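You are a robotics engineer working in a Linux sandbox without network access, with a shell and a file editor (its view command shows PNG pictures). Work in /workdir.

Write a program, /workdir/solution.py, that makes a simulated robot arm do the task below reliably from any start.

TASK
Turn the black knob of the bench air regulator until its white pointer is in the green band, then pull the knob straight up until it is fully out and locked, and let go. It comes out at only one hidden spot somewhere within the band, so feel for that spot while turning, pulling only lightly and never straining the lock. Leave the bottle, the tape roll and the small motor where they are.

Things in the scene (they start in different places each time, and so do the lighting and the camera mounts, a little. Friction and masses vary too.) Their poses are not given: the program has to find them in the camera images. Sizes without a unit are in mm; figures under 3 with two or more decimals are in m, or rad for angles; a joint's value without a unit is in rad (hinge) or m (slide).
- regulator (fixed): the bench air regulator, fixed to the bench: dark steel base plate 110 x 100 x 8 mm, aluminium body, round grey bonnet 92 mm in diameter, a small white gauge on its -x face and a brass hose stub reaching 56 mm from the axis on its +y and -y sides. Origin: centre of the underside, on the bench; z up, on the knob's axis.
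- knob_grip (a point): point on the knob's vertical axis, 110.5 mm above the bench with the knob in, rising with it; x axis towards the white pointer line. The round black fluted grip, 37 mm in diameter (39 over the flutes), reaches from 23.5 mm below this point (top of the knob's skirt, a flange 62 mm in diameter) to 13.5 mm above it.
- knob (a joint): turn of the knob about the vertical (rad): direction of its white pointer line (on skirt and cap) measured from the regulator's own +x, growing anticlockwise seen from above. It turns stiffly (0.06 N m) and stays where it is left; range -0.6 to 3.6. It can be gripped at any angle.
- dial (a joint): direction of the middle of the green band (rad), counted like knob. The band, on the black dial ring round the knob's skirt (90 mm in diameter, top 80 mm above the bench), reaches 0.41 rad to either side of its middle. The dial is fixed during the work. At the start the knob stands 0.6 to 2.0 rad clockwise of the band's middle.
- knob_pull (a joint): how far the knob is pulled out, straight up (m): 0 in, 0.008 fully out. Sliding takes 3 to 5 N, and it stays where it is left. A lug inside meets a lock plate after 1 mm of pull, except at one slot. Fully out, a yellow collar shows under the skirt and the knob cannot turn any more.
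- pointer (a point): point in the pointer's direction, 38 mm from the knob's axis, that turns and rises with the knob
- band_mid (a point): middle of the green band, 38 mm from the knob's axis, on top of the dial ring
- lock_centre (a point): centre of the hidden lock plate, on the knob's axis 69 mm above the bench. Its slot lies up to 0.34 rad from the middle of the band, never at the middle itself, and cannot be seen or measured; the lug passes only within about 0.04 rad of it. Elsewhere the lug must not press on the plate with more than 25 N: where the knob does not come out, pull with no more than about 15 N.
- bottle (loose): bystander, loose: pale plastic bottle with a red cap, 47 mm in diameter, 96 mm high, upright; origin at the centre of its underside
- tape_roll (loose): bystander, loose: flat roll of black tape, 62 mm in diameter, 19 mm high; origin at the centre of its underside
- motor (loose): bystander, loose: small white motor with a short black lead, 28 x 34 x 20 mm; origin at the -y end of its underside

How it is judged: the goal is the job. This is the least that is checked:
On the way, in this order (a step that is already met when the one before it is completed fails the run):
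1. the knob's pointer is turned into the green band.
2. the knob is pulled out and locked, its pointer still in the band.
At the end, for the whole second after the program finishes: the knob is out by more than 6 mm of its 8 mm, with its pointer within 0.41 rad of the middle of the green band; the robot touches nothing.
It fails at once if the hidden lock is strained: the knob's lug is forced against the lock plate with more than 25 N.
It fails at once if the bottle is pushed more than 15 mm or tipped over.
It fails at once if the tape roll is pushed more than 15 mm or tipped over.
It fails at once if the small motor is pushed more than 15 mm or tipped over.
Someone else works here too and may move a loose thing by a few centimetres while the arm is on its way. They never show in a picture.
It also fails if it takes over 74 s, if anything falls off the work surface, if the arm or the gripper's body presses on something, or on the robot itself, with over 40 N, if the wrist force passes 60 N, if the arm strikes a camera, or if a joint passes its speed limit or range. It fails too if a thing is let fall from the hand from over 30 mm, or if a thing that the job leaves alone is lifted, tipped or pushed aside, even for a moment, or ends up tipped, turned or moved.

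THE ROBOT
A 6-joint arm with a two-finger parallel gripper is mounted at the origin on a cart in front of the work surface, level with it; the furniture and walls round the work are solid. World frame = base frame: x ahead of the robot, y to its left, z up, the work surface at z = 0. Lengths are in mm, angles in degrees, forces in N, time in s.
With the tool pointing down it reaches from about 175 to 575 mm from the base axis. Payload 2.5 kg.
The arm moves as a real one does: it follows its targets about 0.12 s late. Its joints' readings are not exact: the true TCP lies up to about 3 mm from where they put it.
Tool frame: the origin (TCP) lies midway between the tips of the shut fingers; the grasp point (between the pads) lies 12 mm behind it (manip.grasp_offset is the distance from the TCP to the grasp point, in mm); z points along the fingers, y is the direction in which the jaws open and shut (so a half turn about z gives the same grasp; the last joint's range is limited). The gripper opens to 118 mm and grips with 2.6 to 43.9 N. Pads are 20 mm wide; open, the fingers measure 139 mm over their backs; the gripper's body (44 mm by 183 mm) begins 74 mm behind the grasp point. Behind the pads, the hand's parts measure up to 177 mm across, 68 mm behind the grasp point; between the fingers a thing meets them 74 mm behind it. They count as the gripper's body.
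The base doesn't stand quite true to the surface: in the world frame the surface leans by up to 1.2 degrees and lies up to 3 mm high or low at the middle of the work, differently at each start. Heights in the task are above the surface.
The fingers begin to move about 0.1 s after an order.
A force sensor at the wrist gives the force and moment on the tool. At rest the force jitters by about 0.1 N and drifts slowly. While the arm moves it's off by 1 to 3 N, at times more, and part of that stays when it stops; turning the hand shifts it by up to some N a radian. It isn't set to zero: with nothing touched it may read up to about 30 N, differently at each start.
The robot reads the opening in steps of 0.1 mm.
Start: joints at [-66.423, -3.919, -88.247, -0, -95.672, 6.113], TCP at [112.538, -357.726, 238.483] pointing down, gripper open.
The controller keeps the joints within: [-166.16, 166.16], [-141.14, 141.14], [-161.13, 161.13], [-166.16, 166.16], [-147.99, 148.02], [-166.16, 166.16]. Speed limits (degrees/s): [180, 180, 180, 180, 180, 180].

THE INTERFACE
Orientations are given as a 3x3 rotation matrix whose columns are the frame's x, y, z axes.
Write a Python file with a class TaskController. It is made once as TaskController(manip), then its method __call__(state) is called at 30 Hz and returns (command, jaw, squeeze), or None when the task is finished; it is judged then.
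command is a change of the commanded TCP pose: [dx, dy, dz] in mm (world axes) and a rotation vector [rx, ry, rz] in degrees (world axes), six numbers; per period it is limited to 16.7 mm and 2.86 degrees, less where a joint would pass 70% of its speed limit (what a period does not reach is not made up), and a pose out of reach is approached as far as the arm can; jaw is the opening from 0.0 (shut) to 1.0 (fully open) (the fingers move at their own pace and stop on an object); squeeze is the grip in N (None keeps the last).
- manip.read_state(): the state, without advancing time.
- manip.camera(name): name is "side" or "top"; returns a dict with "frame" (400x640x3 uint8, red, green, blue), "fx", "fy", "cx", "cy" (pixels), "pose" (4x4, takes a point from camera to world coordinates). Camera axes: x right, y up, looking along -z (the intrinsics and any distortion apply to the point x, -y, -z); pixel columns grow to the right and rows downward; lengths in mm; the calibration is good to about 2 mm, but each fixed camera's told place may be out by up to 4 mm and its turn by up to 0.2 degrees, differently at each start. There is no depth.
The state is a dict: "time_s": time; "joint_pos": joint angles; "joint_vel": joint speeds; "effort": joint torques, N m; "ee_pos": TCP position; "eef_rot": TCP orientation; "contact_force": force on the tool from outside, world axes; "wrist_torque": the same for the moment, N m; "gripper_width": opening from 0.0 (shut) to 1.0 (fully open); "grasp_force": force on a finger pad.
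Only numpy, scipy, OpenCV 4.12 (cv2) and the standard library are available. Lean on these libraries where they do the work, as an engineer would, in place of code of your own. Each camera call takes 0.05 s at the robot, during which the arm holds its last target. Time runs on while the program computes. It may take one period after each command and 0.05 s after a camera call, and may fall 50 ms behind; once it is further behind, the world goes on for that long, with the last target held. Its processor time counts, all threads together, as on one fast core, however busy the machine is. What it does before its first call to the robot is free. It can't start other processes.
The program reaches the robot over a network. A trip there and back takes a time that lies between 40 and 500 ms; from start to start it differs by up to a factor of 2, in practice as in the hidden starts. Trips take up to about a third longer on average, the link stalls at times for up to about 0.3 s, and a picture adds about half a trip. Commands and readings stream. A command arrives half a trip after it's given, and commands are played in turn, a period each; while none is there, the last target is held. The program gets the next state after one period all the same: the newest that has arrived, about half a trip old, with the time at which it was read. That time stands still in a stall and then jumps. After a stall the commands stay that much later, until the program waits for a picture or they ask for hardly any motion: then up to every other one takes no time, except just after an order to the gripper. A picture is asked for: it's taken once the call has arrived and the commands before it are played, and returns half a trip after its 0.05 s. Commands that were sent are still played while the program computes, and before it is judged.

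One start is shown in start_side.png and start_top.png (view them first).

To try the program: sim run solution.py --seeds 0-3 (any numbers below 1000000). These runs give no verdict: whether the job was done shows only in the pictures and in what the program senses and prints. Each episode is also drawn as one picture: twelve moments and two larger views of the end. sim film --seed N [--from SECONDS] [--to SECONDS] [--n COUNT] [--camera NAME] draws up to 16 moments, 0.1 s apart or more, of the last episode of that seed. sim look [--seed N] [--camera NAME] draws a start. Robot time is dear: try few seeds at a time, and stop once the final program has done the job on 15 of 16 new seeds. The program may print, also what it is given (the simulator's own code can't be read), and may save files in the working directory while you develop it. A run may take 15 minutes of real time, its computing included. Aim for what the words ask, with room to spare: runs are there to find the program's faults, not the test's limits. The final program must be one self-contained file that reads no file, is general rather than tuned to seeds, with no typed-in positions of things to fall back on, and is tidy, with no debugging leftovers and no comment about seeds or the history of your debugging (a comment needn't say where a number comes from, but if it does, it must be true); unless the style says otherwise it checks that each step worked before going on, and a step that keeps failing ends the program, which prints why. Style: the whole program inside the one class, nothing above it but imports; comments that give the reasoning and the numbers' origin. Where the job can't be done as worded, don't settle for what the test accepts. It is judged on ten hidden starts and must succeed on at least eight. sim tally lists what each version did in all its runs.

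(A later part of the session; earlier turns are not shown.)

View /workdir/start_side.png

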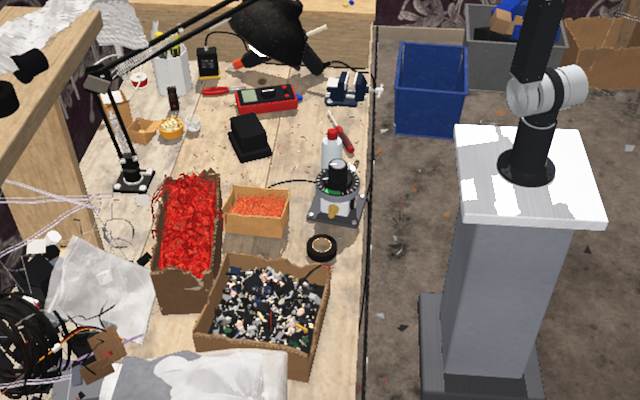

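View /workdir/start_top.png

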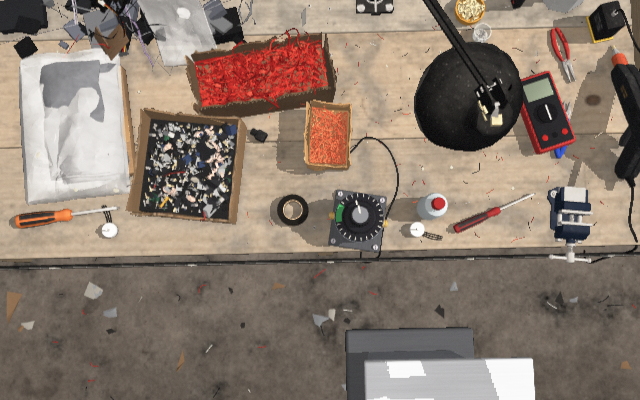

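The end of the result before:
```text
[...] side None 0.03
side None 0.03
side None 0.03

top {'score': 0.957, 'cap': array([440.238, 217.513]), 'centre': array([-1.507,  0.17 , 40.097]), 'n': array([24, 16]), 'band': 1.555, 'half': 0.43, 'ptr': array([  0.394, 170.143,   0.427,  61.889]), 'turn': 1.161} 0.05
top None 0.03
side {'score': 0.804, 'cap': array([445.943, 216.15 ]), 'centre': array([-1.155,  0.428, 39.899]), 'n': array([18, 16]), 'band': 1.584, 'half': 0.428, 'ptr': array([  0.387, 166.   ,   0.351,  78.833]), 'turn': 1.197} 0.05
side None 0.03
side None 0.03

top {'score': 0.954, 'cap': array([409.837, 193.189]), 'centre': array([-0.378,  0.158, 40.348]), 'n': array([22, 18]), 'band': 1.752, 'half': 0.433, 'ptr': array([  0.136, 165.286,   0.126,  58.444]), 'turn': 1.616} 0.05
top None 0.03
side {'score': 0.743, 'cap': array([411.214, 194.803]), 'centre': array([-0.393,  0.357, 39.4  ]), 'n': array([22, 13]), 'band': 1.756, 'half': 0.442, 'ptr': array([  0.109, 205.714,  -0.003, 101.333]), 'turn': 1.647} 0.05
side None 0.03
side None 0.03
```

```bash
cd /workdir; sed '/^if __name__/,$d' vis.py > base.py; cat base.py > probe.py; cat >> probe.py <<'E'
import pickle,time
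from scipy.spatial.transform import Rotation as R
class TaskController(V):
    def __init__(s,m): s.m=m; s.g=s.run(); s.log=[]; s.jaw=1.; s.sq=10.; s.tag=''
    def __call__(s,st):
        s.st=st
        c=next(s.g,None)
        if c is None:
            pickle.dump(s.log,open('/workdir/data/p.pkl','wb')); return None
        s.log.append(dict(st,cp=s.p.copy(),yaw=s.yaw,tag=s.tag))
        return c,s.jaw,s.sq
    def rot(s,yaw): return R.from_euler('z',yaw)*R.from_euler('x',np.pi)
    def step(s,p,yaw):
        r=s.rot(yaw); c=np.r_[p-s.p,np.degrees((r*s.r.inv()).as_rotvec())]; s.p=np.array(p);s.r=r;s.yaw=yaw; return c
    def move(s,p,yaw,T,arc=False):
        p0,y0=s.p.copy(),s.yaw; n=int(T*30)
        for i in range(1,n+1):
            u=i/n;u=u*u*(3-2*u); q=p0+(p-p0)*u
            if arc:
                a0,a1=complex(*p0[:2]),complex(*p[:2]); z=a0*(a1/a0)**u; q[:2]=z.real,z.imag
            yield s.step(q,y0+(yaw-y0)*u)
    def wait(s,T):
        for i in range(int(T*30)): yield np.zeros(6)
    def run(s):
        st=s.st
        s.p=np.array(st['ee_pos']); s.r=R.from_matrix(st['eef_rot']); s.yaw=np.arctan2(st['eef_rot'][1,0],st['eef_rot'][0,0])
        cam=s.m.camera('top'); o=s.read_dial(cam,next(s.green_patches(cam))); print(o)
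        c=o['cap']; yaw=o['ptr'][0]
        s.tag='go';s.jaw=.6
        h=c/np.linalg.norm(c)*370
        yield from s.move(np.r_[h,220],yaw,3,True)
        yield from s.move(np.r_[c,160],yaw,1.2)
        yield from s.wait(1)
        print(s.p,s.st['ee_pos'],s.st['eef_rot'],s.rot(yaw).as_matrix())
        s.tag='down'
        yield from s.move(np.r_[c,100]+s.p-s.st['ee_pos'],yaw,1.5)
        yield from s.wait(1)
        s.tag='close';s.jaw=0.;s.sq=15
        yield from s.wait(2)
        p=s.p.copy(); ex=np.array([np.cos(yaw),np.sin(yaw),0]);ey=np.array([-np.sin(yaw),np.cos(yaw),0])
        s.tag='y'
        for d in(3,-3,0):
            yield from s.move(p+ey*d,yaw,2); yield from s.wait(.4)
        s.tag='z'
        for d in(1,2,3,4,0):
            yield from s.move(p+[0,0,d],yaw,.7); yield from s.wait(.5)
        s.tag='turn'
        yield from s.move(p,yaw+.6,3); yield from s.wait(.5)
        s.tag='open';s.jaw=.6
        yield from s.wait(1.5)
E
cat > pl.py <<'E'
import pickle,numpy as np,sys,cv2
def plot(f,out,t0=0,t1=99):
    L=[l for l in pickle.load(open(f,'rb'))]
    T=np.arange(len(L))/30; k=(T>=t0)&(T<=t1); L=[l for l,a in zip(L,k) if a];T=T[k]
    g=lambda n:np.array([l[n] for l in L])
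    Rm=g('eef_rot'); yaw=np.arctan2(Rm[:,1,0],Rm[:,0,0]); e=g('ee_pos');cp=g('cp');F=g('contact_force');M=g('wrist_torque')
    P=[('xy meas(r,g) cmd(b,k)',np.c_[e[:,:2]-e[0,:2],cp[:,:2]-e[0,:2]]),('z',np.c_[e[:,2],cp[:,2]]),('F',F-F[0]),('M',M-M[0]),('yaw',np.c_[yaw,g('yaw')]),('w,grip',np.c_[g('gripper_width')*118,g('grasp_force')]),('tilt deg',np.degrees(Rm[:,:2,2]))]
    W,H=1500,190;im=np.full((H*len(P),W,3),255,'u1');C=[(0,0,255),(0,160,0),(255,0,0),(0,0,0)]
    X=60+(T-T[0])/(T[-1]-T[0])*(W-70);tag=g('tag')
    for i,(n,y) in enumerate(P):
        lo,hi=y.min(),y.max()+1e-6;Y=lambda v:i*H+H-10-(v-lo)/(hi-lo)*(H-25)
        for v in np.linspace(lo,hi,5): cv2.line(im,(60,int(Y(v))),(W,int(Y(v))),(220,220,220));cv2.putText(im,'%.2f'%v,(0,int(Y(v))),0,.4,(0,0,0))
        for j in range(y.shape[1]): cv2.polylines(im,[np.c_[X,Y(y[:,j])].astype('i4')],False,C[j])
        cv2.putText(im,n,(70,i*H+14),0,.5,(0,0,0))
    for j in range(1,len(T)):
        if tag[j]!=tag[j-1]: cv2.line(im,(int(X[j]),0),(int(X[j]),len(im)),(150,150,150));cv2.putText(im,'%s %.1f'%(tag[j],T[j]),(int(X[j]),30+12*(j%3)),0,.4,(0,0,0))
    cv2.imwrite(out,im)
if __name__=='__main__': plot(sys.argv[1],'a.png',*map(float,sys.argv[2:]))
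E
sim run probe.py --seeds 0; python3 pl.py data/p.pkl 7.2
```

View /workdir/a.png

```text
seed 0: ran (29.53 s)
  peaks (forces smoothed over 0.04 s; joint_speed as a share of its limit): {'wrist_N': 9.63, 'joint_speed': 0.27}
  printed:
    {'score': np.float32(0.91871685), 'cap': array([432.01975283, 188.44094252]), 'centre': array([-0.21898779,  0.72165493, 40.05970047]), 'n': (22, np.int64(21)), 'band': np.float64(1.6746509604617845), 'half': np.float64(0.42549484900678153), 'ptr': array([  0.22222457, 183.57142639,   0.2340162 ,  95.55555725]), 'turn': np.float64(1.4524263937041986)}
    [432.01975283 188.44094252 160.        ] [430.91958933 184.8872918  165.86264455] [[ 9.75964663e-01  2.17228222e-01  1.74607013e-02]
     [ 2.17253946e-01 -9.76115022e-01  4.32789247e-04]
     [ 1.71376669e-02  3.37101924e-03 -9.99847457e-01]] [[ 9.75409569e-01  2.20400030e-01  2.69912192e-17]
     [ 2.20400030e-01 -9.75409569e-01 -1.19453221e-16]
     [-1.54074396e-33  1.22464680e-16 -1.00000000e+00]]
seed 0 drawn, picture: /workdir/pics/film_7_0.png
1 run
```

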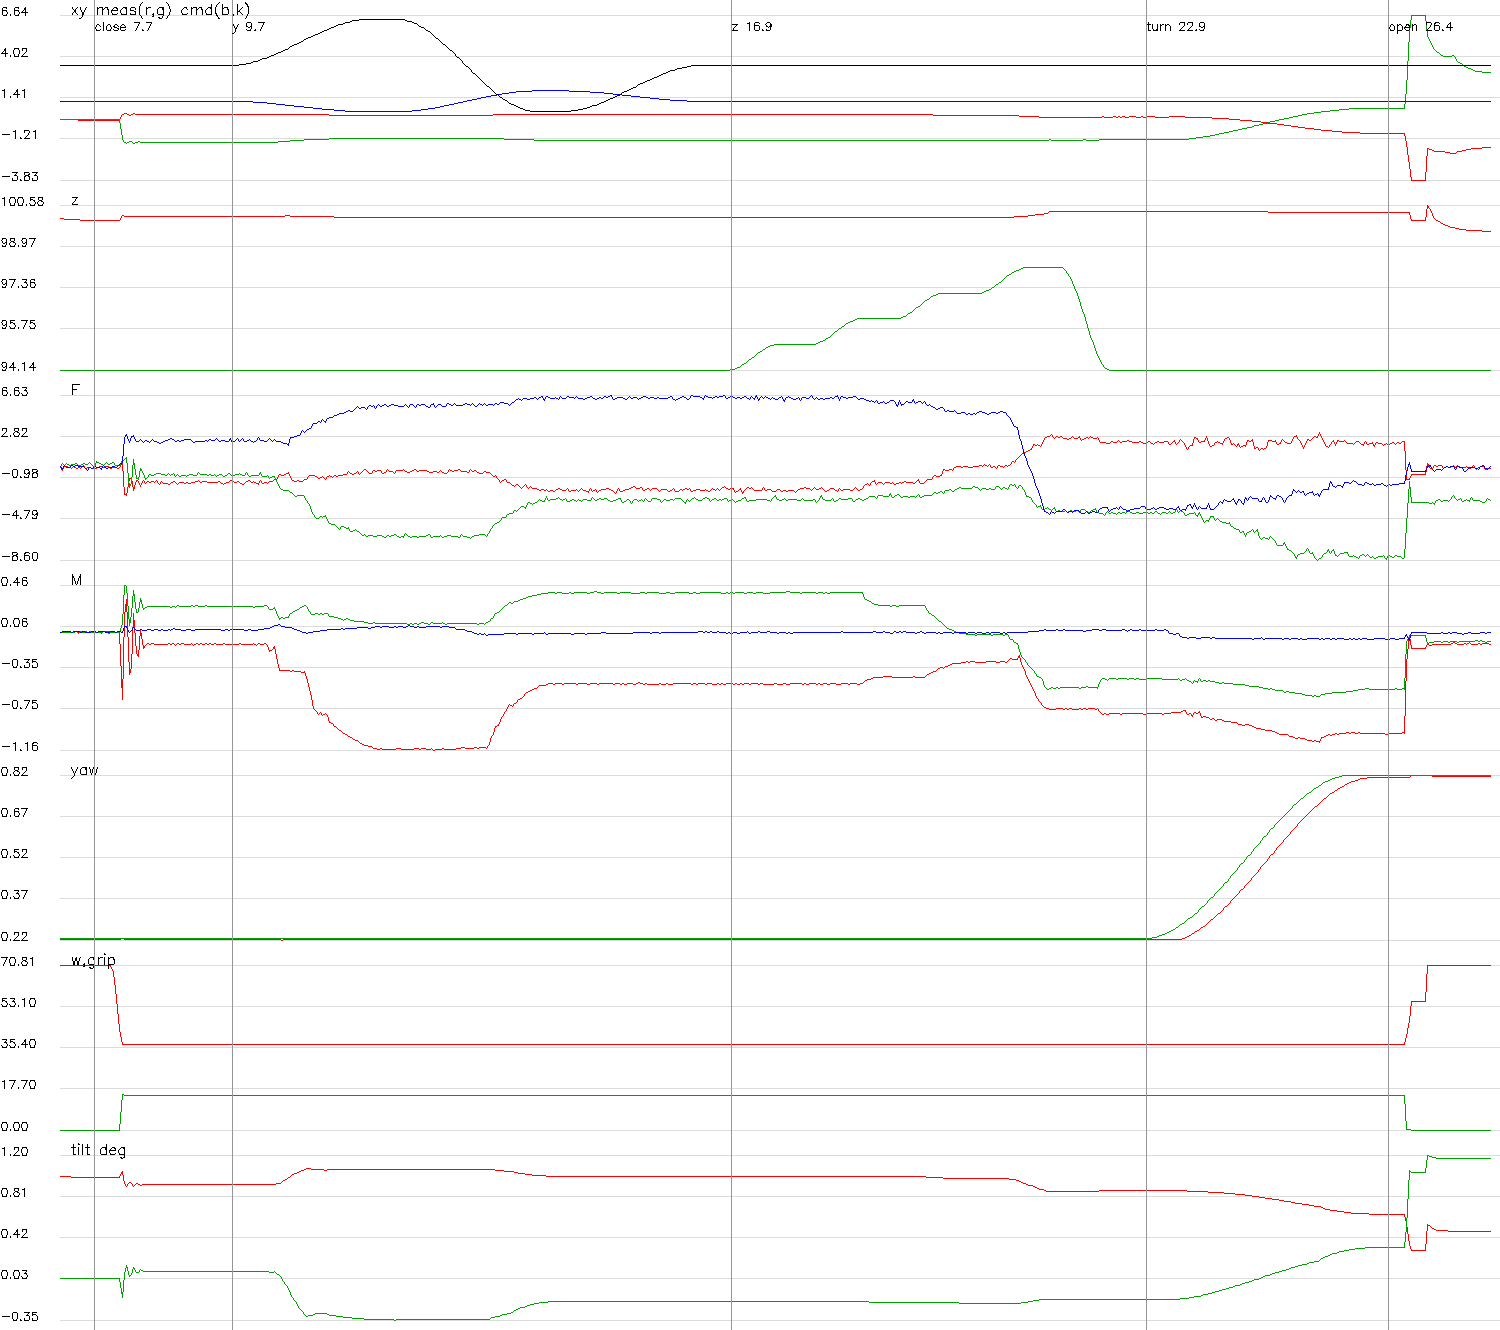

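```bash
cd /workdir; python3 -c "
import pickle,numpy as np
np.set_printoptions(precision=2,suppress=True,linewidth=200)
L=pickle.load(open('data/p.pkl','rb'));a=L[225]
for i in list(range(0,30,4))+list(range(225,500,12))+list(range(500,700,4))+list(range(700,len(L),8)):
    l=L[i];print(i,'%.2f'%l['time_s'],l['cp']-a['cp'],l['ee_pos']-a['ee_pos'],l['contact_force']-a['contact_force'],l['joint_pos']-a['joint_pos'],l['effort'], '%.3f'%(l['wrist_torque'][2]-a['wrist_torque'][2]))
print(a)
"
```

View /workdir/pics/film_7_0.png

```text
0 0.00 [-319.15 -546.2   138.5 ] [-318.18 -542.81  132.65] [ 6.85  4.23 -1.1 ] [-95.   -19.06  -1.12   0.74 -19.76 -10.18] [-0.01 -6.72  8.3  -0.58 -0.01  0.01] 0.050
4 0.32 [-314.11 -544.52  138.39] [-318.18 -542.84  132.73] [ 6.67  4.21 -0.44] [-95.   -19.07  -1.12   0.74 -19.76 -10.18] [-0.05 -6.86  8.28 -0.57  0.02 -0.02] 0.045
8 0.45 [-302.94 -540.5   138.15] [-318.   -544.41  133.82] [6.94 4.12 0.01] [-94.93 -19.56  -1.44   0.56 -19.16 -10.08] [  1.61 -11.79   5.83  -1.24   0.58   0.09] 0.053
12 0.58 [-286.48 -533.84  137.79] [-315.97 -544.06  135.92] [ 5.37  4.14 -0.86] [-94.43 -20.08  -1.65   0.33 -18.9   -9.91] [  2.58 -11.41   5.69  -1.22   0.67   0.07] 0.047
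16 0.72 [-265.67 -524.05  137.32] [-305.05 -540.31  136.9 ] [ 5.37  3.53 -0.15] [-92.61 -20.28  -1.7    0.26 -18.84  -9.69] [  1.74 -11.44   5.74  -1.22   0.75   0.11] 0.054
20 0.85 [-241.58 -510.66  136.76] [-288.74 -534.    137.02] [ 6.18  3.01 -0.02] [-89.91 -20.38  -1.78   0.24 -18.77  -9.41] [  1.7  -11.49   5.61  -1.19   0.65   0.11] 0.044
24 0.98 [-215.36 -493.22  136.12] [-268.4  -524.6   136.59] [ 4.9   3.36 -1.23] [-86.47 -20.44  -1.9    0.23 -18.7   -9.05] [  1.7  -11.47   5.71  -1.24   0.62   0.1 ] 0.050
28 1.12 [-188.26 -471.48  135.41] [-244.74 -511.7   136.04] [ 4.68  4.81 -0.18] [-82.32 -20.5   -2.03   0.23 -18.63  -8.6 ] [  1.67 -11.54   5.7   -1.25   0.59   0.1 ] 0.046
225 7.68 [0. 0. 0.] [0. 0. 0.] [0. 0. 0.] [0. 0. 0. 0. 0. 0.] [ 1.27 -7.15  5.54  0.36  0.59  0.07] 0.000
237 8.08 [0. 0. 0.] [-0.01 -0.   -0.01] [ 0.27  0.07 -0.13] [-0.  0. -0. -0. -0.  0.] [ 1.29 -7.18  5.52  0.41  0.55  0.08] -0.001
249 8.48 [0. 0. 0.] [ 0.34 -1.41  0.15] [-1.09 -1.27  2.34] [-0.22 -0.02  0.01  0.09 -0.06 -0.27] [ 1.27 -7.15  5.5  -0.07  0.61  0.02] 0.013
261 8.88 [0. 0. 0.] [ 0.35 -1.42  0.15] [-1.3  -0.88  2.26] [-0.24 -0.02  0.01  0.1  -0.06 -0.27] [ 1.25 -7.14  5.48 -0.11  0.56  0.06] 0.012
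273 9.28 [0. 0. 0.] [ 0.35 -1.42  0.15] [-1.21 -0.82  2.42] [-0.24 -0.02  0.01  0.1  -0.06 -0.27] [ 1.31 -7.17  5.52 -0.11  0.6   0.09] 0.020
285 9.68 [0. 0. 0.] [ 0.35 -1.42  0.15] [-1.16 -0.87  2.34] [-0.24 -0.02  0.01  0.1  -0.06 -0.27] [ 1.24 -7.17  5.48 -0.12  0.57  0.09] 0.026
297 10.08 [-0.02  0.11  0.  ] [ 0.35 -1.42  0.15] [-1.18 -0.72  2.34] [-0.24 -0.02  0.01  0.1  -0.06 -0.27] [ 1.23 -7.11  5.51 -0.1   0.56  0.06] 0.017
309 10.48 [-0.16  0.69  0.  ] [ 0.35 -1.42  0.15] [-0.98 -1.01  2.44] [-0.23 -0.02  0.01  0.09 -0.06 -0.16] [ 1.59 -6.61  5.67 -0.48  0.77  0.13] 0.067
321 10.88 [-0.35  1.54  0.  ] [ 0.34 -1.29  0.14] [-1.14 -2.81  3.34] [ 0.04  0.02  0.01 -0.31 -0.08  0.12] [ 2.5  -6.24  6.41  0.53  1.44  0.09] 0.001
333 11.28 [-0.53  2.35  0.  ] [ 0.32 -1.21  0.12] [-0.59 -5.34  4.47] [ 0.07  0.03  0.02 -0.35 -0.09  0.19] [ 3.67 -5.66  7.23  1.53  1.62  0.14] 0.023
345 11.68 [-0.65  2.87  0.  ] [ 0.31 -1.18  0.1 ] [-0.26 -6.09  5.5 ] [ 0.1   0.04  0.03 -0.38 -0.1   0.25] [ 4.38 -5.48  7.67  1.54  1.54  0.13] 0.043
357 12.08 [-0.66  2.93  0.  ] [ 0.3  -1.17  0.1 ] [-0.31 -6.67  5.76] [ 0.11  0.05  0.03 -0.39 -0.11  0.28] [ 4.51 -5.33  7.82  1.56  1.56  0.23] 0.054
369 12.48 [-0.61  2.71  0.  ] [ 0.3  -1.17  0.1 ] [-0.16 -6.57  5.75] [ 0.11  0.05  0.03 -0.39 -0.11  0.28] [ 4.53 -5.29  7.8   1.5   1.51  0.14] 0.058
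381 12.88 [-0.35  1.54  0.  ] [ 0.3  -1.17  0.1 ] [-0.17 -6.53  5.74] [ 0.11  0.05  0.03 -0.39 -0.11  0.28] [ 3.65 -5.86  7.48  1.55  1.6   0.13] 0.049
393 13.28 [ 0.03 -0.15  0.  ] [ 0.3  -1.16  0.1 ] [-0.3  -6.7   5.67] [ 0.11  0.05  0.03 -0.39 -0.11  0.2 ] [ 1.76 -7.01  6.66  1.56  1.62 -0.04] 0.011
405 13.68 [ 0.4  -1.78  0.  ] [ 0.33 -1.19  0.1 ] [-0.61 -5.35  5.78] [ 0.08  0.05  0.03 -0.36 -0.1   0.12] [ 0.35 -8.33  5.64  1.59  1.75 -0.08] -0.025
417 14.08 [ 0.64 -2.81  0.  ] [ 0.36 -1.26  0.09] [-1.62 -3.85  6.23] [ 0.01  0.04  0.04 -0.26 -0.1   0.04] [-0.43 -9.32  4.82  1.24  1.84 -0.1 ] -0.016
429 14.48 [ 0.66 -2.93  0.  ] [ 0.37 -1.29  0.09] [-1.95 -3.16  6.28] [-0.03  0.04  0.04 -0.2  -0.1  -0.01] [-0.71 -9.77  4.44  1.01  1.9  -0.06] -0.015
441 14.88 [ 0.64 -2.82  0.  ] [ 0.37 -1.29  0.08] [-2.06 -3.2   6.24] [-0.03  0.04  0.04 -0.2  -0.1  -0.01] [-0.71 -9.73  4.46  1.    1.87 -0.05] -0.013
453 15.28 [ 0.5  -2.23  0.  ] [ 0.37 -1.29  0.09] [-1.79 -3.11  6.33] [-0.03  0.04  0.04 -0.2  -0.1  -0.01] [-0.22 -9.51  4.66  0.97  1.84 -0.05] -0.014
465 15.68 [ 0.31 -1.39  0.  ] [ 0.37 -1.29  0.09] [-1.61 -3.18  6.34] [-0.03  0.04  0.04 -0.2  -0.1   0.  ] [ 0.73 -8.97  5.04  0.98  1.85  0.1 ] -0.008
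477 16.08 [ 0.13 -0.57  0.  ] [ 0.37 -1.29  0.08] [-1.92 -3.46  6.26] [-0.03  0.04  0.04 -0.2  -0.1   0.01] [ 1.77 -8.34  5.51  0.97  1.76  0.11] -0.002
489 16.48 [ 0.01 -0.06  0.  ] [ 0.37 -1.29  0.08] [-1.82 -3.39  6.31] [-0.03  0.04  0.04 -0.2  -0.1   0.01] [ 2.66 -7.76  5.92  0.91  1.72  0.11] -0.003
500 16.85 [0. 0. 0.] [ 0.37 -1.29  0.09] [-1.98 -3.04  6.41] [-0.03  0.04  0.04 -0.2  -0.1   0.01] [ 2.97 -7.59  6.11  0.92  1.71  0.09] -0.008
504 16.98 [0. 0. 0.] [ 0.37 -1.29  0.08] [-1.66 -3.08  6.59] [-0.03  0.04  0.04 -0.2  -0.1   0.01] [ 2.92 -7.56  6.11  0.98  1.71  0.06] -0.002
508 17.12 [0.   0.   0.03] [ 0.37 -1.29  0.09] [-1.85 -3.22  6.38] [-0.03  0.04  0.04 -0.2  -0.1   0.01] [ 2.92 -7.57  6.12  0.98  1.72  0.15] 0.000
512 17.25 [0.  0.  0.2] [ 0.37 -1.29  0.09] [-2.27 -3.05  6.32] [-0.03  0.04  0.04 -0.2  -0.1   0.01] [ 2.9  -7.6   6.17  0.95  1.72  0.12] -0.004
516 17.38 [0.   0.   0.46] [ 0.37 -1.29  0.09] [-1.71 -3.26  6.42] [-0.03  0.04  0.04 -0.2  -0.1   0.01] [ 2.9  -7.62  6.22  0.96  1.69  0.11] -0.003
520 17.52 [0.   0.   0.74] [ 0.37 -1.29  0.08] [-1.99 -3.14  6.44] [-0.03  0.04  0.04 -0.2  -0.1   0.01] [ 2.88 -7.87  6.44  0.97  1.5   0.06] -0.007
524 17.65 [0.   0.   0.94] [ 0.37 -1.29  0.09] [-1.94 -3.32  6.18] [-0.03  0.04  0.04 -0.2  -0.1   0.01] [ 2.87 -8.07  6.82  0.93  1.27  0.09] -0.002
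528 17.78 [0. 0. 1.] [ 0.37 -1.29  0.09] [-1.87 -3.27  6.32] [-0.03  0.04  0.04 -0.2  -0.1   0.01] [ 2.91 -8.3   7.14  0.97  1.    0.06] -0.003
532 17.92 [0. 0. 1.] [ 0.37 -1.29  0.09] [-1.98 -3.19  6.44] [-0.03  0.04  0.04 -0.2  -0.1   0.01] [ 2.91 -8.42  7.35  0.94  0.84  0.13] -0.006
536 18.05 [0. 0. 1.] [ 0.37 -1.29  0.09] [-1.87 -3.23  6.34] [-0.03  0.04  0.04 -0.2  -0.1   0.01] [ 2.91 -8.46  7.38  0.94  0.78  0.08] -0.002
540 18.18 [0. 0. 1.] [ 0.37 -1.29  0.09] [-1.8  -3.29  6.26] [-0.03  0.04  0.04 -0.2  -0.1   0.01] [ 2.91 -8.47  7.36  1.    0.72  0.07] -0.006
544 18.32 [0.   0.   1.03] [ 0.37 -1.29  0.09] [-1.85 -3.4   6.36] [-0.03  0.04  0.04 -0.2  -0.1   0.01] [ 2.92 -8.42  7.38  0.94  0.72  0.12] -0.002
548 18.45 [0.  0.  1.2] [ 0.37 -1.29  0.09] [-2.03 -3.28  6.3 ] [-0.03  0.04  0.04 -0.2  -0.1   0.01] [ 2.91 -8.47  7.37  0.96  0.78  0.06] 0.001
552 18.58 [0.   0.   1.46] [ 0.37 -1.29  0.09] [-1.88 -3.32  6.38] [-0.03  0.04  0.04 -0.2  -0.1   0.01] [ 2.94 -8.58  7.52  0.97  0.71  0.09] 0.001
556 18.72 [0.   0.   1.74] [ 0.37 -1.29  0.09] [-1.93 -3.18  6.4 ] [-0.03  0.04  0.04 -0.2  -0.1   0.01] [ 2.91 -8.74  7.72  0.97  0.52  0.04] -0.004
560 18.85 [0.   0.   1.94] [ 0.37 -1.29  0.09] [-1.86 -3.31  6.41] [-0.03  0.04  0.04 -0.2  -0.1   0.01] [ 2.9  -8.96  8.05  0.91  0.25  0.12] -0.002
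564 18.98 [0. 0. 2.] [ 0.37 -1.29  0.09] [-1.83 -3.23  6.26] [-0.03  0.04  0.04 -0.2  -0.1   0.01] [ 2.92 -9.18  8.38  0.98  0.02  0.12] -0.003
568 19.12 [0. 0. 2.] [ 0.35 -1.3   0.09] [-1.29 -2.87  6.09] [-0.03  0.04  0.05 -0.2  -0.1   0.01] [ 2.93 -9.25  8.57  0.96  0.08  0.07] 0.001
572 19.25 [0. 0. 2.] [ 0.35 -1.3   0.09] [-1.23 -2.83  5.93] [-0.03  0.04  0.05 -0.2  -0.11  0.01] [ 2.93 -9.34  8.62  0.95  0.01  0.08] -0.006
576 19.38 [0. 0. 2.] [ 0.34 -1.3   0.09] [-1.34 -2.64  6.07] [-0.03  0.04  0.05 -0.2  -0.11  0.01] [ 2.94 -9.36  8.61  0.93  0.02  0.07] -0.013
580 19.52 [0.   0.   2.03] [ 0.34 -1.3   0.09] [-1.26 -2.84  6.06] [-0.03  0.04  0.05 -0.2  -0.11  0.01] [ 2.91 -9.32  8.64  0.98  0.01  0.1 ] 0.003
584 19.65 [0.  0.  2.2] [ 0.35 -1.3   0.09] [-1.27 -2.93  5.88] [-0.03  0.04  0.05 -0.2  -0.11  0.01] [ 2.84 -9.37  8.63  0.94  0.05  0.07] -0.004
588 19.78 [0.   0.   2.46] [ 0.34 -1.3   0.09] [-0.95 -2.72  5.99] [-0.03  0.04  0.05 -0.2  -0.11  0.01] [ 2.91 -9.4   8.7   0.94 -0.01  0.09] -0.007
592 19.92 [0.   0.   2.74] [ 0.33 -1.3   0.09] [-0.96 -2.82  5.66] [-0.03  0.05  0.05 -0.2  -0.11  0.01] [ 2.95 -9.59  8.97  0.96 -0.06  0.06] -0.003
596 20.05 [0.   0.   2.94] [ 0.31 -1.31  0.1 ] [-0.71 -2.61  5.23] [-0.03  0.05  0.05 -0.2  -0.12  0.01] [ 2.9  -9.81  9.31  0.98 -0.17  0.07] -0.013
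600 20.18 [0. 0. 3.] [ 0.3  -1.32  0.1 ] [-0.11 -2.33  5.09] [-0.03  0.05  0.05 -0.2  -0.12  0.01] [  2.92 -10.04   9.67   0.98  -0.29   0.1 ] -0.008
604 20.32 [0. 0. 3.] [ 0.28 -1.32  0.1 ] [ 0.17 -2.3   5.13] [-0.03  0.05  0.05 -0.2  -0.13  0.01] [  2.89 -10.17   9.86   0.94  -0.36   0.09] -0.006
608 20.45 [0. 0. 3.] [ 0.28 -1.32  0.1 ] [ 0.27 -2.15  4.96] [-0.03  0.05  0.06 -0.2  -0.13  0.01] [  2.89 -10.17   9.86   0.96  -0.42   0.03] -0.006
612 20.58 [0. 0. 3.] [ 0.28 -1.32  0.1 ] [ 0.2  -1.99  4.9 ] [-0.03  0.05  0.06 -0.2  -0.13  0.01] [  2.93 -10.24   9.92   0.96  -0.37   0.09] 0.001
616 20.72 [0.   0.   3.03] [ 0.28 -1.32  0.1 ] [ 0.22 -2.13  4.99] [-0.03  0.05  0.06 -0.2  -0.13  0.01] [  2.92 -10.21   9.88   0.94  -0.4    0.06] -0.009
620 20.85 [0.  0.  3.2] [ 0.28 -1.33  0.1 ] [ 0.17 -2.23  4.98] [-0.03  0.05  0.06 -0.2  -0.13  0.01] [  2.9  -10.21   9.91   0.97  -0.38   0.05] -0.008
624 20.98 [0.   0.   3.46] [ 0.28 -1.32  0.1 ] [ 0.23 -2.26  5.04] [-0.03  0.05  0.06 -0.2  -0.13  0.01] [  2.88 -10.25  10.     0.94  -0.45   0.1 ] -0.013
628 21.12 [0.   0.   3.74] [ 0.27 -1.33  0.1 ] [ 0.41 -1.78  4.44] [-0.03  0.05  0.06 -0.2  -0.13  0.01] [  2.9  -10.45  10.25   0.97  -0.46   0.13] -0.007
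632 21.25 [0.   0.   3.94] [ 0.24 -1.33  0.13] [ 1.19 -1.86  2.7 ] [-0.03  0.06  0.08 -0.2  -0.16  0.01] [  2.92 -11.35  10.19   1.12  -0.63   0.16] -0.005
636 21.38 [0. 0. 4.] [ 0.22 -1.31  0.16] [ 1.71 -2.85  0.01] [-0.05  0.09  0.11 -0.16 -0.2   0.  ] [  3.19 -13.95  11.39   1.32  -0.63   0.06] 0.004
640 21.52 [0. 0. 4.] [ 0.2  -1.29  0.21] [ 2.23 -3.86 -2.03] [-0.07  0.11  0.15 -0.13 -0.23 -0.  ] [  3.51 -16.92  12.38   1.56  -0.66   0.03] 0.009
644 21.65 [0. 0. 4.] [ 0.17 -1.28  0.26] [ 3.02 -3.88 -4.27] [-0.08  0.12  0.18 -0.11 -0.26 -0.01] [  3.73 -19.22  13.14   1.68  -0.76   0.04] 0.018
648 21.78 [0. 0. 4.] [ 0.17 -1.28  0.34] [ 3.02 -4.31 -4.14] [-0.08  0.12  0.19 -0.11 -0.28 -0.01] [  3.79 -19.25  13.11   1.73  -0.71   0.01] 0.025
652 21.92 [0.  0.  3.9] [ 0.17 -1.28  0.33] [ 2.78 -4.21 -4.03] [-0.08  0.12  0.19 -0.11 -0.28 -0.01] [  3.73 -19.19  13.1    1.69  -0.69   0.08] 0.021
656 22.05 [0.   0.   3.21] [ 0.17 -1.28  0.34] [ 2.8  -4.23 -4.09] [-0.08  0.12  0.19 -0.11 -0.28 -0.01] [  3.77 -19.24  13.13   1.73  -0.75   0.06] 0.017
660 22.18 [0.   0.   2.14] [ 0.17 -1.28  0.34] [ 2.82 -4.1  -4.3 ] [-0.08  0.12  0.19 -0.11 -0.28 -0.01] [  3.76 -18.97  12.81   1.75  -0.57   0.04] 0.009
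664 22.32 [0.   0.   1.04] [ 0.17 -1.28  0.34] [ 2.81 -4.13 -4.12] [-0.08  0.12  0.19 -0.11 -0.28 -0.01] [  3.74 -18.2   11.75   1.72   0.06   0.03] 0.023
668 22.45 [0.   0.   0.22] [ 0.19 -1.27  0.33] [ 2.46 -4.42 -3.83] [-0.08  0.12  0.18 -0.11 -0.27 -0.01] [  3.73 -17.26  10.37   1.72   0.67   0.08] 0.022
672 22.58 [0. 0. 0.] [ 0.19 -1.27  0.33] [ 2.52 -4.36 -3.94] [-0.08  0.12  0.18 -0.11 -0.27 -0.01] [  3.72 -16.36   9.04   1.72   0.69   0.06] 0.019
676 22.72 [0. 0. 0.] [ 0.19 -1.27  0.33] [ 2.41 -4.5  -3.7 ] [-0.08  0.12  0.18 -0.11 -0.27 -0.01] [  3.74 -15.8    8.27   1.73   0.62   0.05] 0.019
680 22.85 [0. 0. 0.] [ 0.19 -1.27  0.33] [ 2.55 -4.32 -3.93] [-0.08  0.12  0.18 -0.11 -0.27 -0.01] [  3.76 -15.76   8.07   1.71   0.62   0.07] 0.024
684 22.98 [0. 0. 0.] [ 0.19 -1.27  0.33] [ 2.5  -4.45 -3.91] [-0.08  0.12  0.18 -0.11 -0.27 -0.01] [  3.78 -15.69   8.04   1.68   0.61   0.05] 0.022
688 23.12 [0. 0. 0.] [ 0.19 -1.27  0.33] [ 2.56 -4.41 -3.94] [-0.08  0.12  0.18 -0.11 -0.27 -0.01] [  3.76 -15.73   8.07   1.74   0.62   0.11] 0.020
692 23.25 [0. 0. 0.] [ 0.19 -1.27  0.33] [ 2.52 -4.38 -3.92] [-0.08  0.12  0.18 -0.11 -0.27 -0.01] [  3.71 -15.73   8.07   1.65   0.6    0.04] 0.019
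696 23.38 [0. 0. 0.] [ 0.19 -1.27  0.33] [ 2.51 -4.47 -3.97] [-0.08  0.12  0.18 -0.11 -0.27 -0.01] [  3.77 -15.72   8.08   1.71   0.59  -0.05] 0.016
700 23.52 [0. 0. 0.] [ 0.19 -1.27  0.33] [ 2.28 -4.13 -3.9 ] [-0.08  0.12  0.18 -0.11 -0.27 -0.07] [  3.69 -15.82   8.02   1.75   0.65  -0.11] -0.014
708 23.78 [0. 0. 0.] [ 0.17 -1.17  0.33] [ 2.92 -4.38 -3.46] [-0.08  0.12  0.19 -0.09 -0.27 -1.54] [  3.39 -16.06   7.84   1.76   0.7   -0.14] -0.055
716 24.05 [0. 0. 0.] [ 0.13 -0.98  0.33] [ 2.2  -4.71 -3.94] [-0.08  0.12  0.19 -0.05 -0.26 -4.43] [  3.1  -16.45   7.68   1.74   0.62  -0.09] -0.053
724 24.32 [0. 0. 0.] [ 0.05 -0.73  0.32] [ 2.22 -5.67 -3.17] [-0.08  0.12  0.19  0.   -0.25 -8.19] [  2.7  -16.77   7.54   1.84   0.67  -0.06] -0.062
732 24.58 [0. 0. 0.] [-0.06 -0.45  0.32] [ 2.53 -6.11 -2.73] [ -0.09   0.11   0.19   0.06  -0.24 -12.51] [  2.18 -16.98   7.41   1.93   0.63  -0.12] -0.066
740 24.85 [0. 0. 0.] [-0.19 -0.17  0.31] [ 2.62 -6.88 -3.23] [ -0.09   0.11   0.2    0.13  -0.24 -17.11] [  1.72 -17.14   7.45   1.95   0.64  -0.15] -0.066
748 25.12 [0. 0. 0.] [-0.34  0.1   0.31] [ 2.34 -7.74 -2.9 ] [ -0.09   0.11   0.2    0.19  -0.25 -21.7 ] [  1.18 -17.17   7.51   2.07   0.61  -0.17] -0.061
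756 25.38 [0. 0. 0.] [-0.51  0.35  0.3 ] [ 2.27 -7.96 -2.67] [ -0.09   0.11   0.2    0.25  -0.26 -25.97] [  0.68 -17.02   7.71   2.09   0.61  -0.13] -0.075
764 25.65 [0. 0. 0.] [-0.65  0.53  0.3 ] [ 2.64 -8.25 -2.17] [ -0.11   0.1    0.21   0.33  -0.26 -29.63] [  0.8  -16.88   7.83   2.07   0.55  -0.14] -0.069
772 25.92 [0. 0. 0.] [-0.76  0.65  0.29] [ 2.53 -8.14 -1.97] [ -0.14   0.1    0.21   0.39  -0.27 -32.39] [  0.63 -16.74   8.07   1.99   0.44  -0.16] -0.065
780 26.18 [0. 0. 0.] [-0.82  0.73  0.29] [ 2.39 -8.36 -1.68] [ -0.15   0.1    0.21   0.43  -0.27 -33.96] [  0.59 -16.67   8.15   1.98   0.34  -0.12] -0.070
788 26.45 [0. 0. 0.] [-0.84  0.74  0.29] [ 2.33 -8.42 -1.68] [ -0.15   0.1    0.21   0.43  -0.28 -34.27] [  0.6  -16.6    8.2    1.99   0.35  -0.14] -0.062
796 26.72 [0. 0. 0.] [-0.84  0.74  0.29] [ 2.48 -8.41 -1.64] [ -0.15   0.1    0.21   0.43  -0.28 -34.28] [  0.57 -16.6    8.2    1.94   0.4   -0.12] -0.068
804 26.92 [0. 0. 0.] [-3.81  6.66 -0.  ] [-0.54 -3.43 -0.42] [  0.15   0.08   0.23   1.24  -0.27 -34.57] [ -0.5  -17.19   7.31   0.42   0.87  -0.09] -0.003
812 27.25 [0. 0. 0.] [-1.99  4.5   0.07] [ 0.33 -3.59 -0.49] [ -0.21  -0.01   0.13   1.27  -0.03 -34.85] [ -1.57 -17.31   5.59   0.17   0.62  -0.05] -0.015
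820 27.52 [0. 0. 0.] [-2.15  4.07 -0.3 ] [ 0.34 -2.82  0.01] [ -0.25  -0.04   0.04   1.28   0.02 -34.88] [ -1.88 -17.22   5.54   0.12   0.63  -0.09] -0.005
828 27.78 [0. 0. 0.] [-1.83  3.18 -0.41] [ 0.17 -2.99 -0.08] [ -0.36  -0.04   0.01   1.27   0.03 -34.89] [ -1.57 -17.24   5.49   0.14   0.63  -0.06] -0.009
836 28.05 [0. 0. 0.] [-1.76  3.01 -0.43] [ 0.01 -3.28 -0.01] [ -0.38  -0.04   0.01   1.27   0.04 -34.89] [ -1.58 -17.18   5.5    0.17   0.63  -0.09] -0.006
{'time_s': 7.6833, 'joint_pos': array([ 28.73,  15.47, -87.64,  -0.46, -76.01,  16.29]), 'joint_vel': array([-0.08,  0.08,  0.1 , -0.04, -0.11, -0.07]), 'effort': array([ 1.27, -7.15,  5.54,  0.36,  0.59,  0.07]), 'ee_pos': array([431.93, 188.53, 100.  ]), 'eef_rot': array([[ 0.98,  0.22,  0.02],
       [ 0.22, -0.98,  0.  ],
       [ 0.02,  0.  , -1.  ]]), 'contact_force': array([ -2.57,   4.11, -12.88]), 'wrist_torque': array([0.01, 0.12, 0.03]), 'grasp_force': 0.0, 'gripper_width': 0.600050778605281, 'cp': array([433.12, 191.99,  94.14]), 'yaw': np.float64(0.222224566757586), 'tag': 'down'}
```

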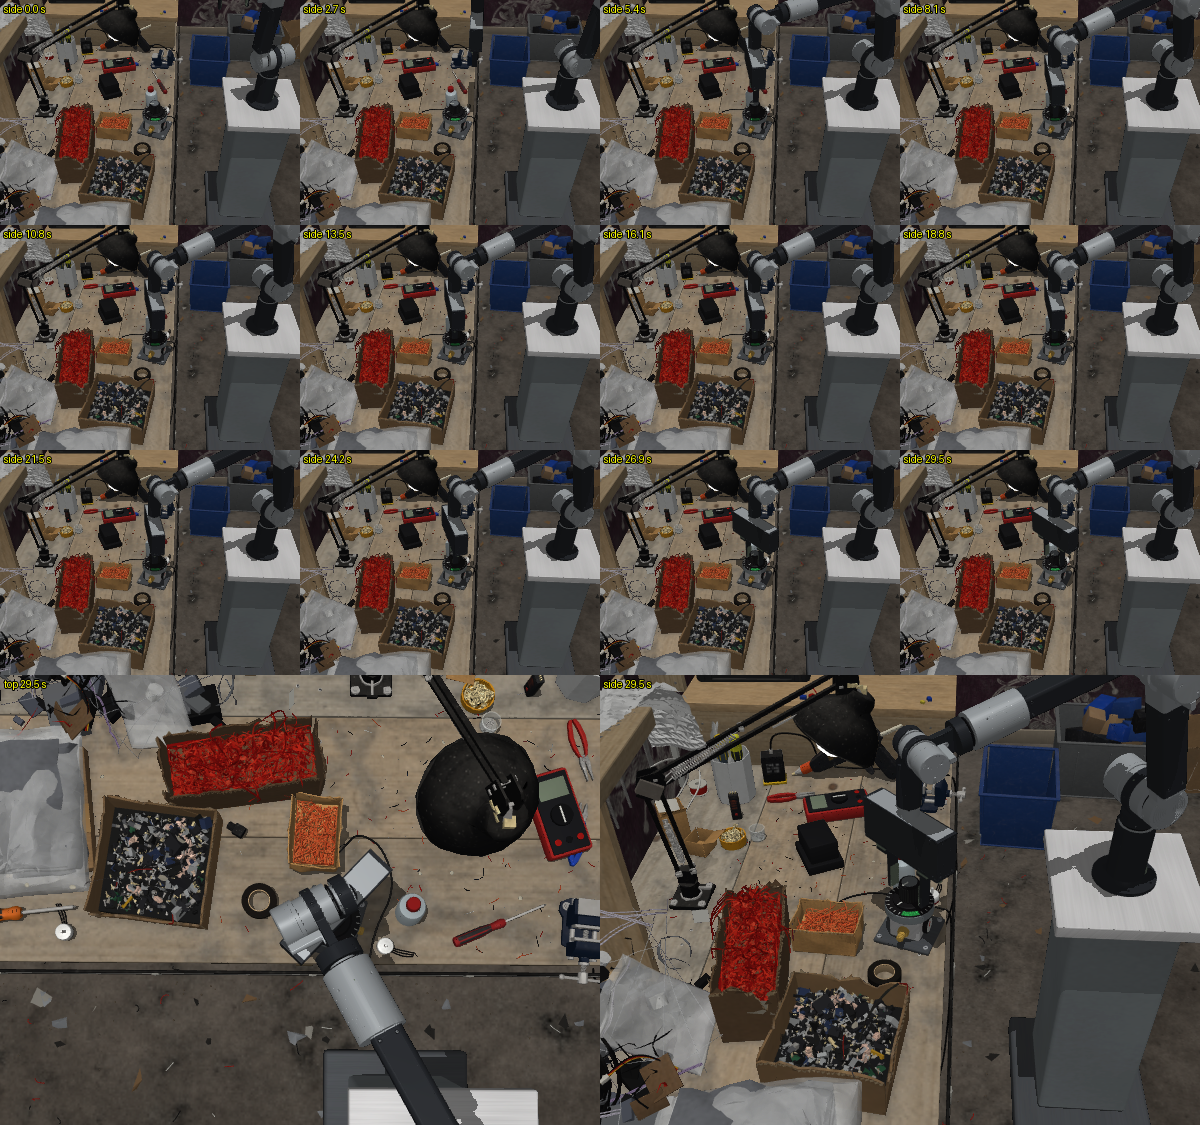

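```bash
cd /workdir; python3 - <<'E'
s=open('probe.py').read()
s=s[:s.index('    def run(s):')]+'''    def F(s): return np.array(s.st['contact_force'])
    def run(s):
        st=s.st
        s.p=np.array([112.538,-357.726,238.483]); s.yaw=np.radians(-66.423-6.113); s.r=s.rot(s.yaw)
        cam=s.m.camera('top'); o=s.read_dial(cam,next(s.green_patches(cam))); print(o)
        c=o['cap']; yaw=o['ptr'][0]; band=o['band']
        s.tag='go';s.jaw=.6
        h=c/np.linalg.norm(c)*370
        yield from s.move(np.r_[h,220],yaw+np.pi/2,3.5,True)
        yield from s.move(np.r_[c,150],yaw+np.pi/2,1.2)
        yield from s.wait(.7)
        s.tag='air'
        yield from s.move(np.r_[c,162],s.yaw,3); yield from s.wait(1.5)
        s.tag='down'
        yield from s.move(np.r_[c,100],s.yaw,1.5)
        yield from s.wait(.7)
        for y in (yaw+np.pi/2,yaw):
            s.tag='rot';yield from s.move(np.r_[c,100],y,1.5);yield from s.wait(.7)
            F0=s.F();M0=s.st['wrist_torque']
            s.tag='close';s.jaw=0.;s.sq=15
            yield from s.wait(1.5)
            ey=np.array([-np.sin(y),np.cos(y)]); d=(s.st['ee_pos'][:2]-c)@ey
            print(d,s.st['ee_pos'][:2]-c,s.st['gripper_width']*118,s.F()-F0)
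            c=c+d*ey
            if y!=yaw: s.jaw=.6; yield from s.wait(.6)
        s.tag='turn'
        yield from s.move(np.r_[c,100],band-.45,2.5); yield from s.wait(.5)
        s.tag='load'
        while F0[2]-s.F()[2]<8 and s.p[2]<115: yield s.step(s.p+[0,0,.8/30],s.yaw)
        s.tag='hold';yield from s.wait(1)
        s.tag='sweep'
        while s.yaw<band+.45 and abs(s.st['wrist_torque'][2]-M0[2])<.25: yield s.step(s.p,s.yaw+.08/30)
        s.tag='hold';yield from s.wait(1)
        s.tag='pull';z=s.p[2]
        while F0[2]-s.F()[2]<13 and s.p[2]<z+12: yield s.step(s.p+[0,0,1.5/30],s.yaw)
        s.tag='hold';yield from s.wait(1)
        s.tag='open';s.jaw=.6
        yield from s.wait(1.5)
'''
open('probe.py','w').write(s)
s=open('pl.py').read()
s=s.replace("('M',M-M[0])","('Mz',(M-M[0])[:,2:])").replace("np.c_[e[:,2],cp[:,2]]","np.c_[e[:,2],cp[:,2]]")
open('pl.py','w').write(s)
E
sim run probe.py --seeds 0; python3 pl.py data/p.pkl 4.8 12; cp a.png b.png; python3 pl.py data/p.pkl 12
```

View /workdir/a.png

View /workdir/b.png

```text
seed 0: ran (45.47 s)
  peaks (forces smoothed over 0.04 s; joint_speed as a share of its limit): {'wrist_N': 13.57, 'joint_speed': 0.49}
  printed:
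    {'score': np.float32(0.91871685), 'cap': array([432.01975283, 188.44094252]), 'centre': array([-0.21898779,  0.72165493, 40.05970047]), 'n': (22, np.int64(21)), 'band': np.float64(1.6746509604617845), 'half': np.float64(0.42549484900678153), 'ptr': array([  0.22222457, 183.57142639,   0.2340162 ,  95.55555725]), 'turn': np.float64(1.4524263937041986)}
    3.842400689976594 [-3.60979483 -1.45813172] 36.71421800947867 [-5.88935441 -1.08816189  5.13005702]
    -1.2684850158190915 [ 0.35129399 -1.22108686] 36.71421800947867 [-0.17151867 -0.50709512  1.38688568]
seed 0 drawn, picture: /workdir/pics/film_8_0.png
1 run
```

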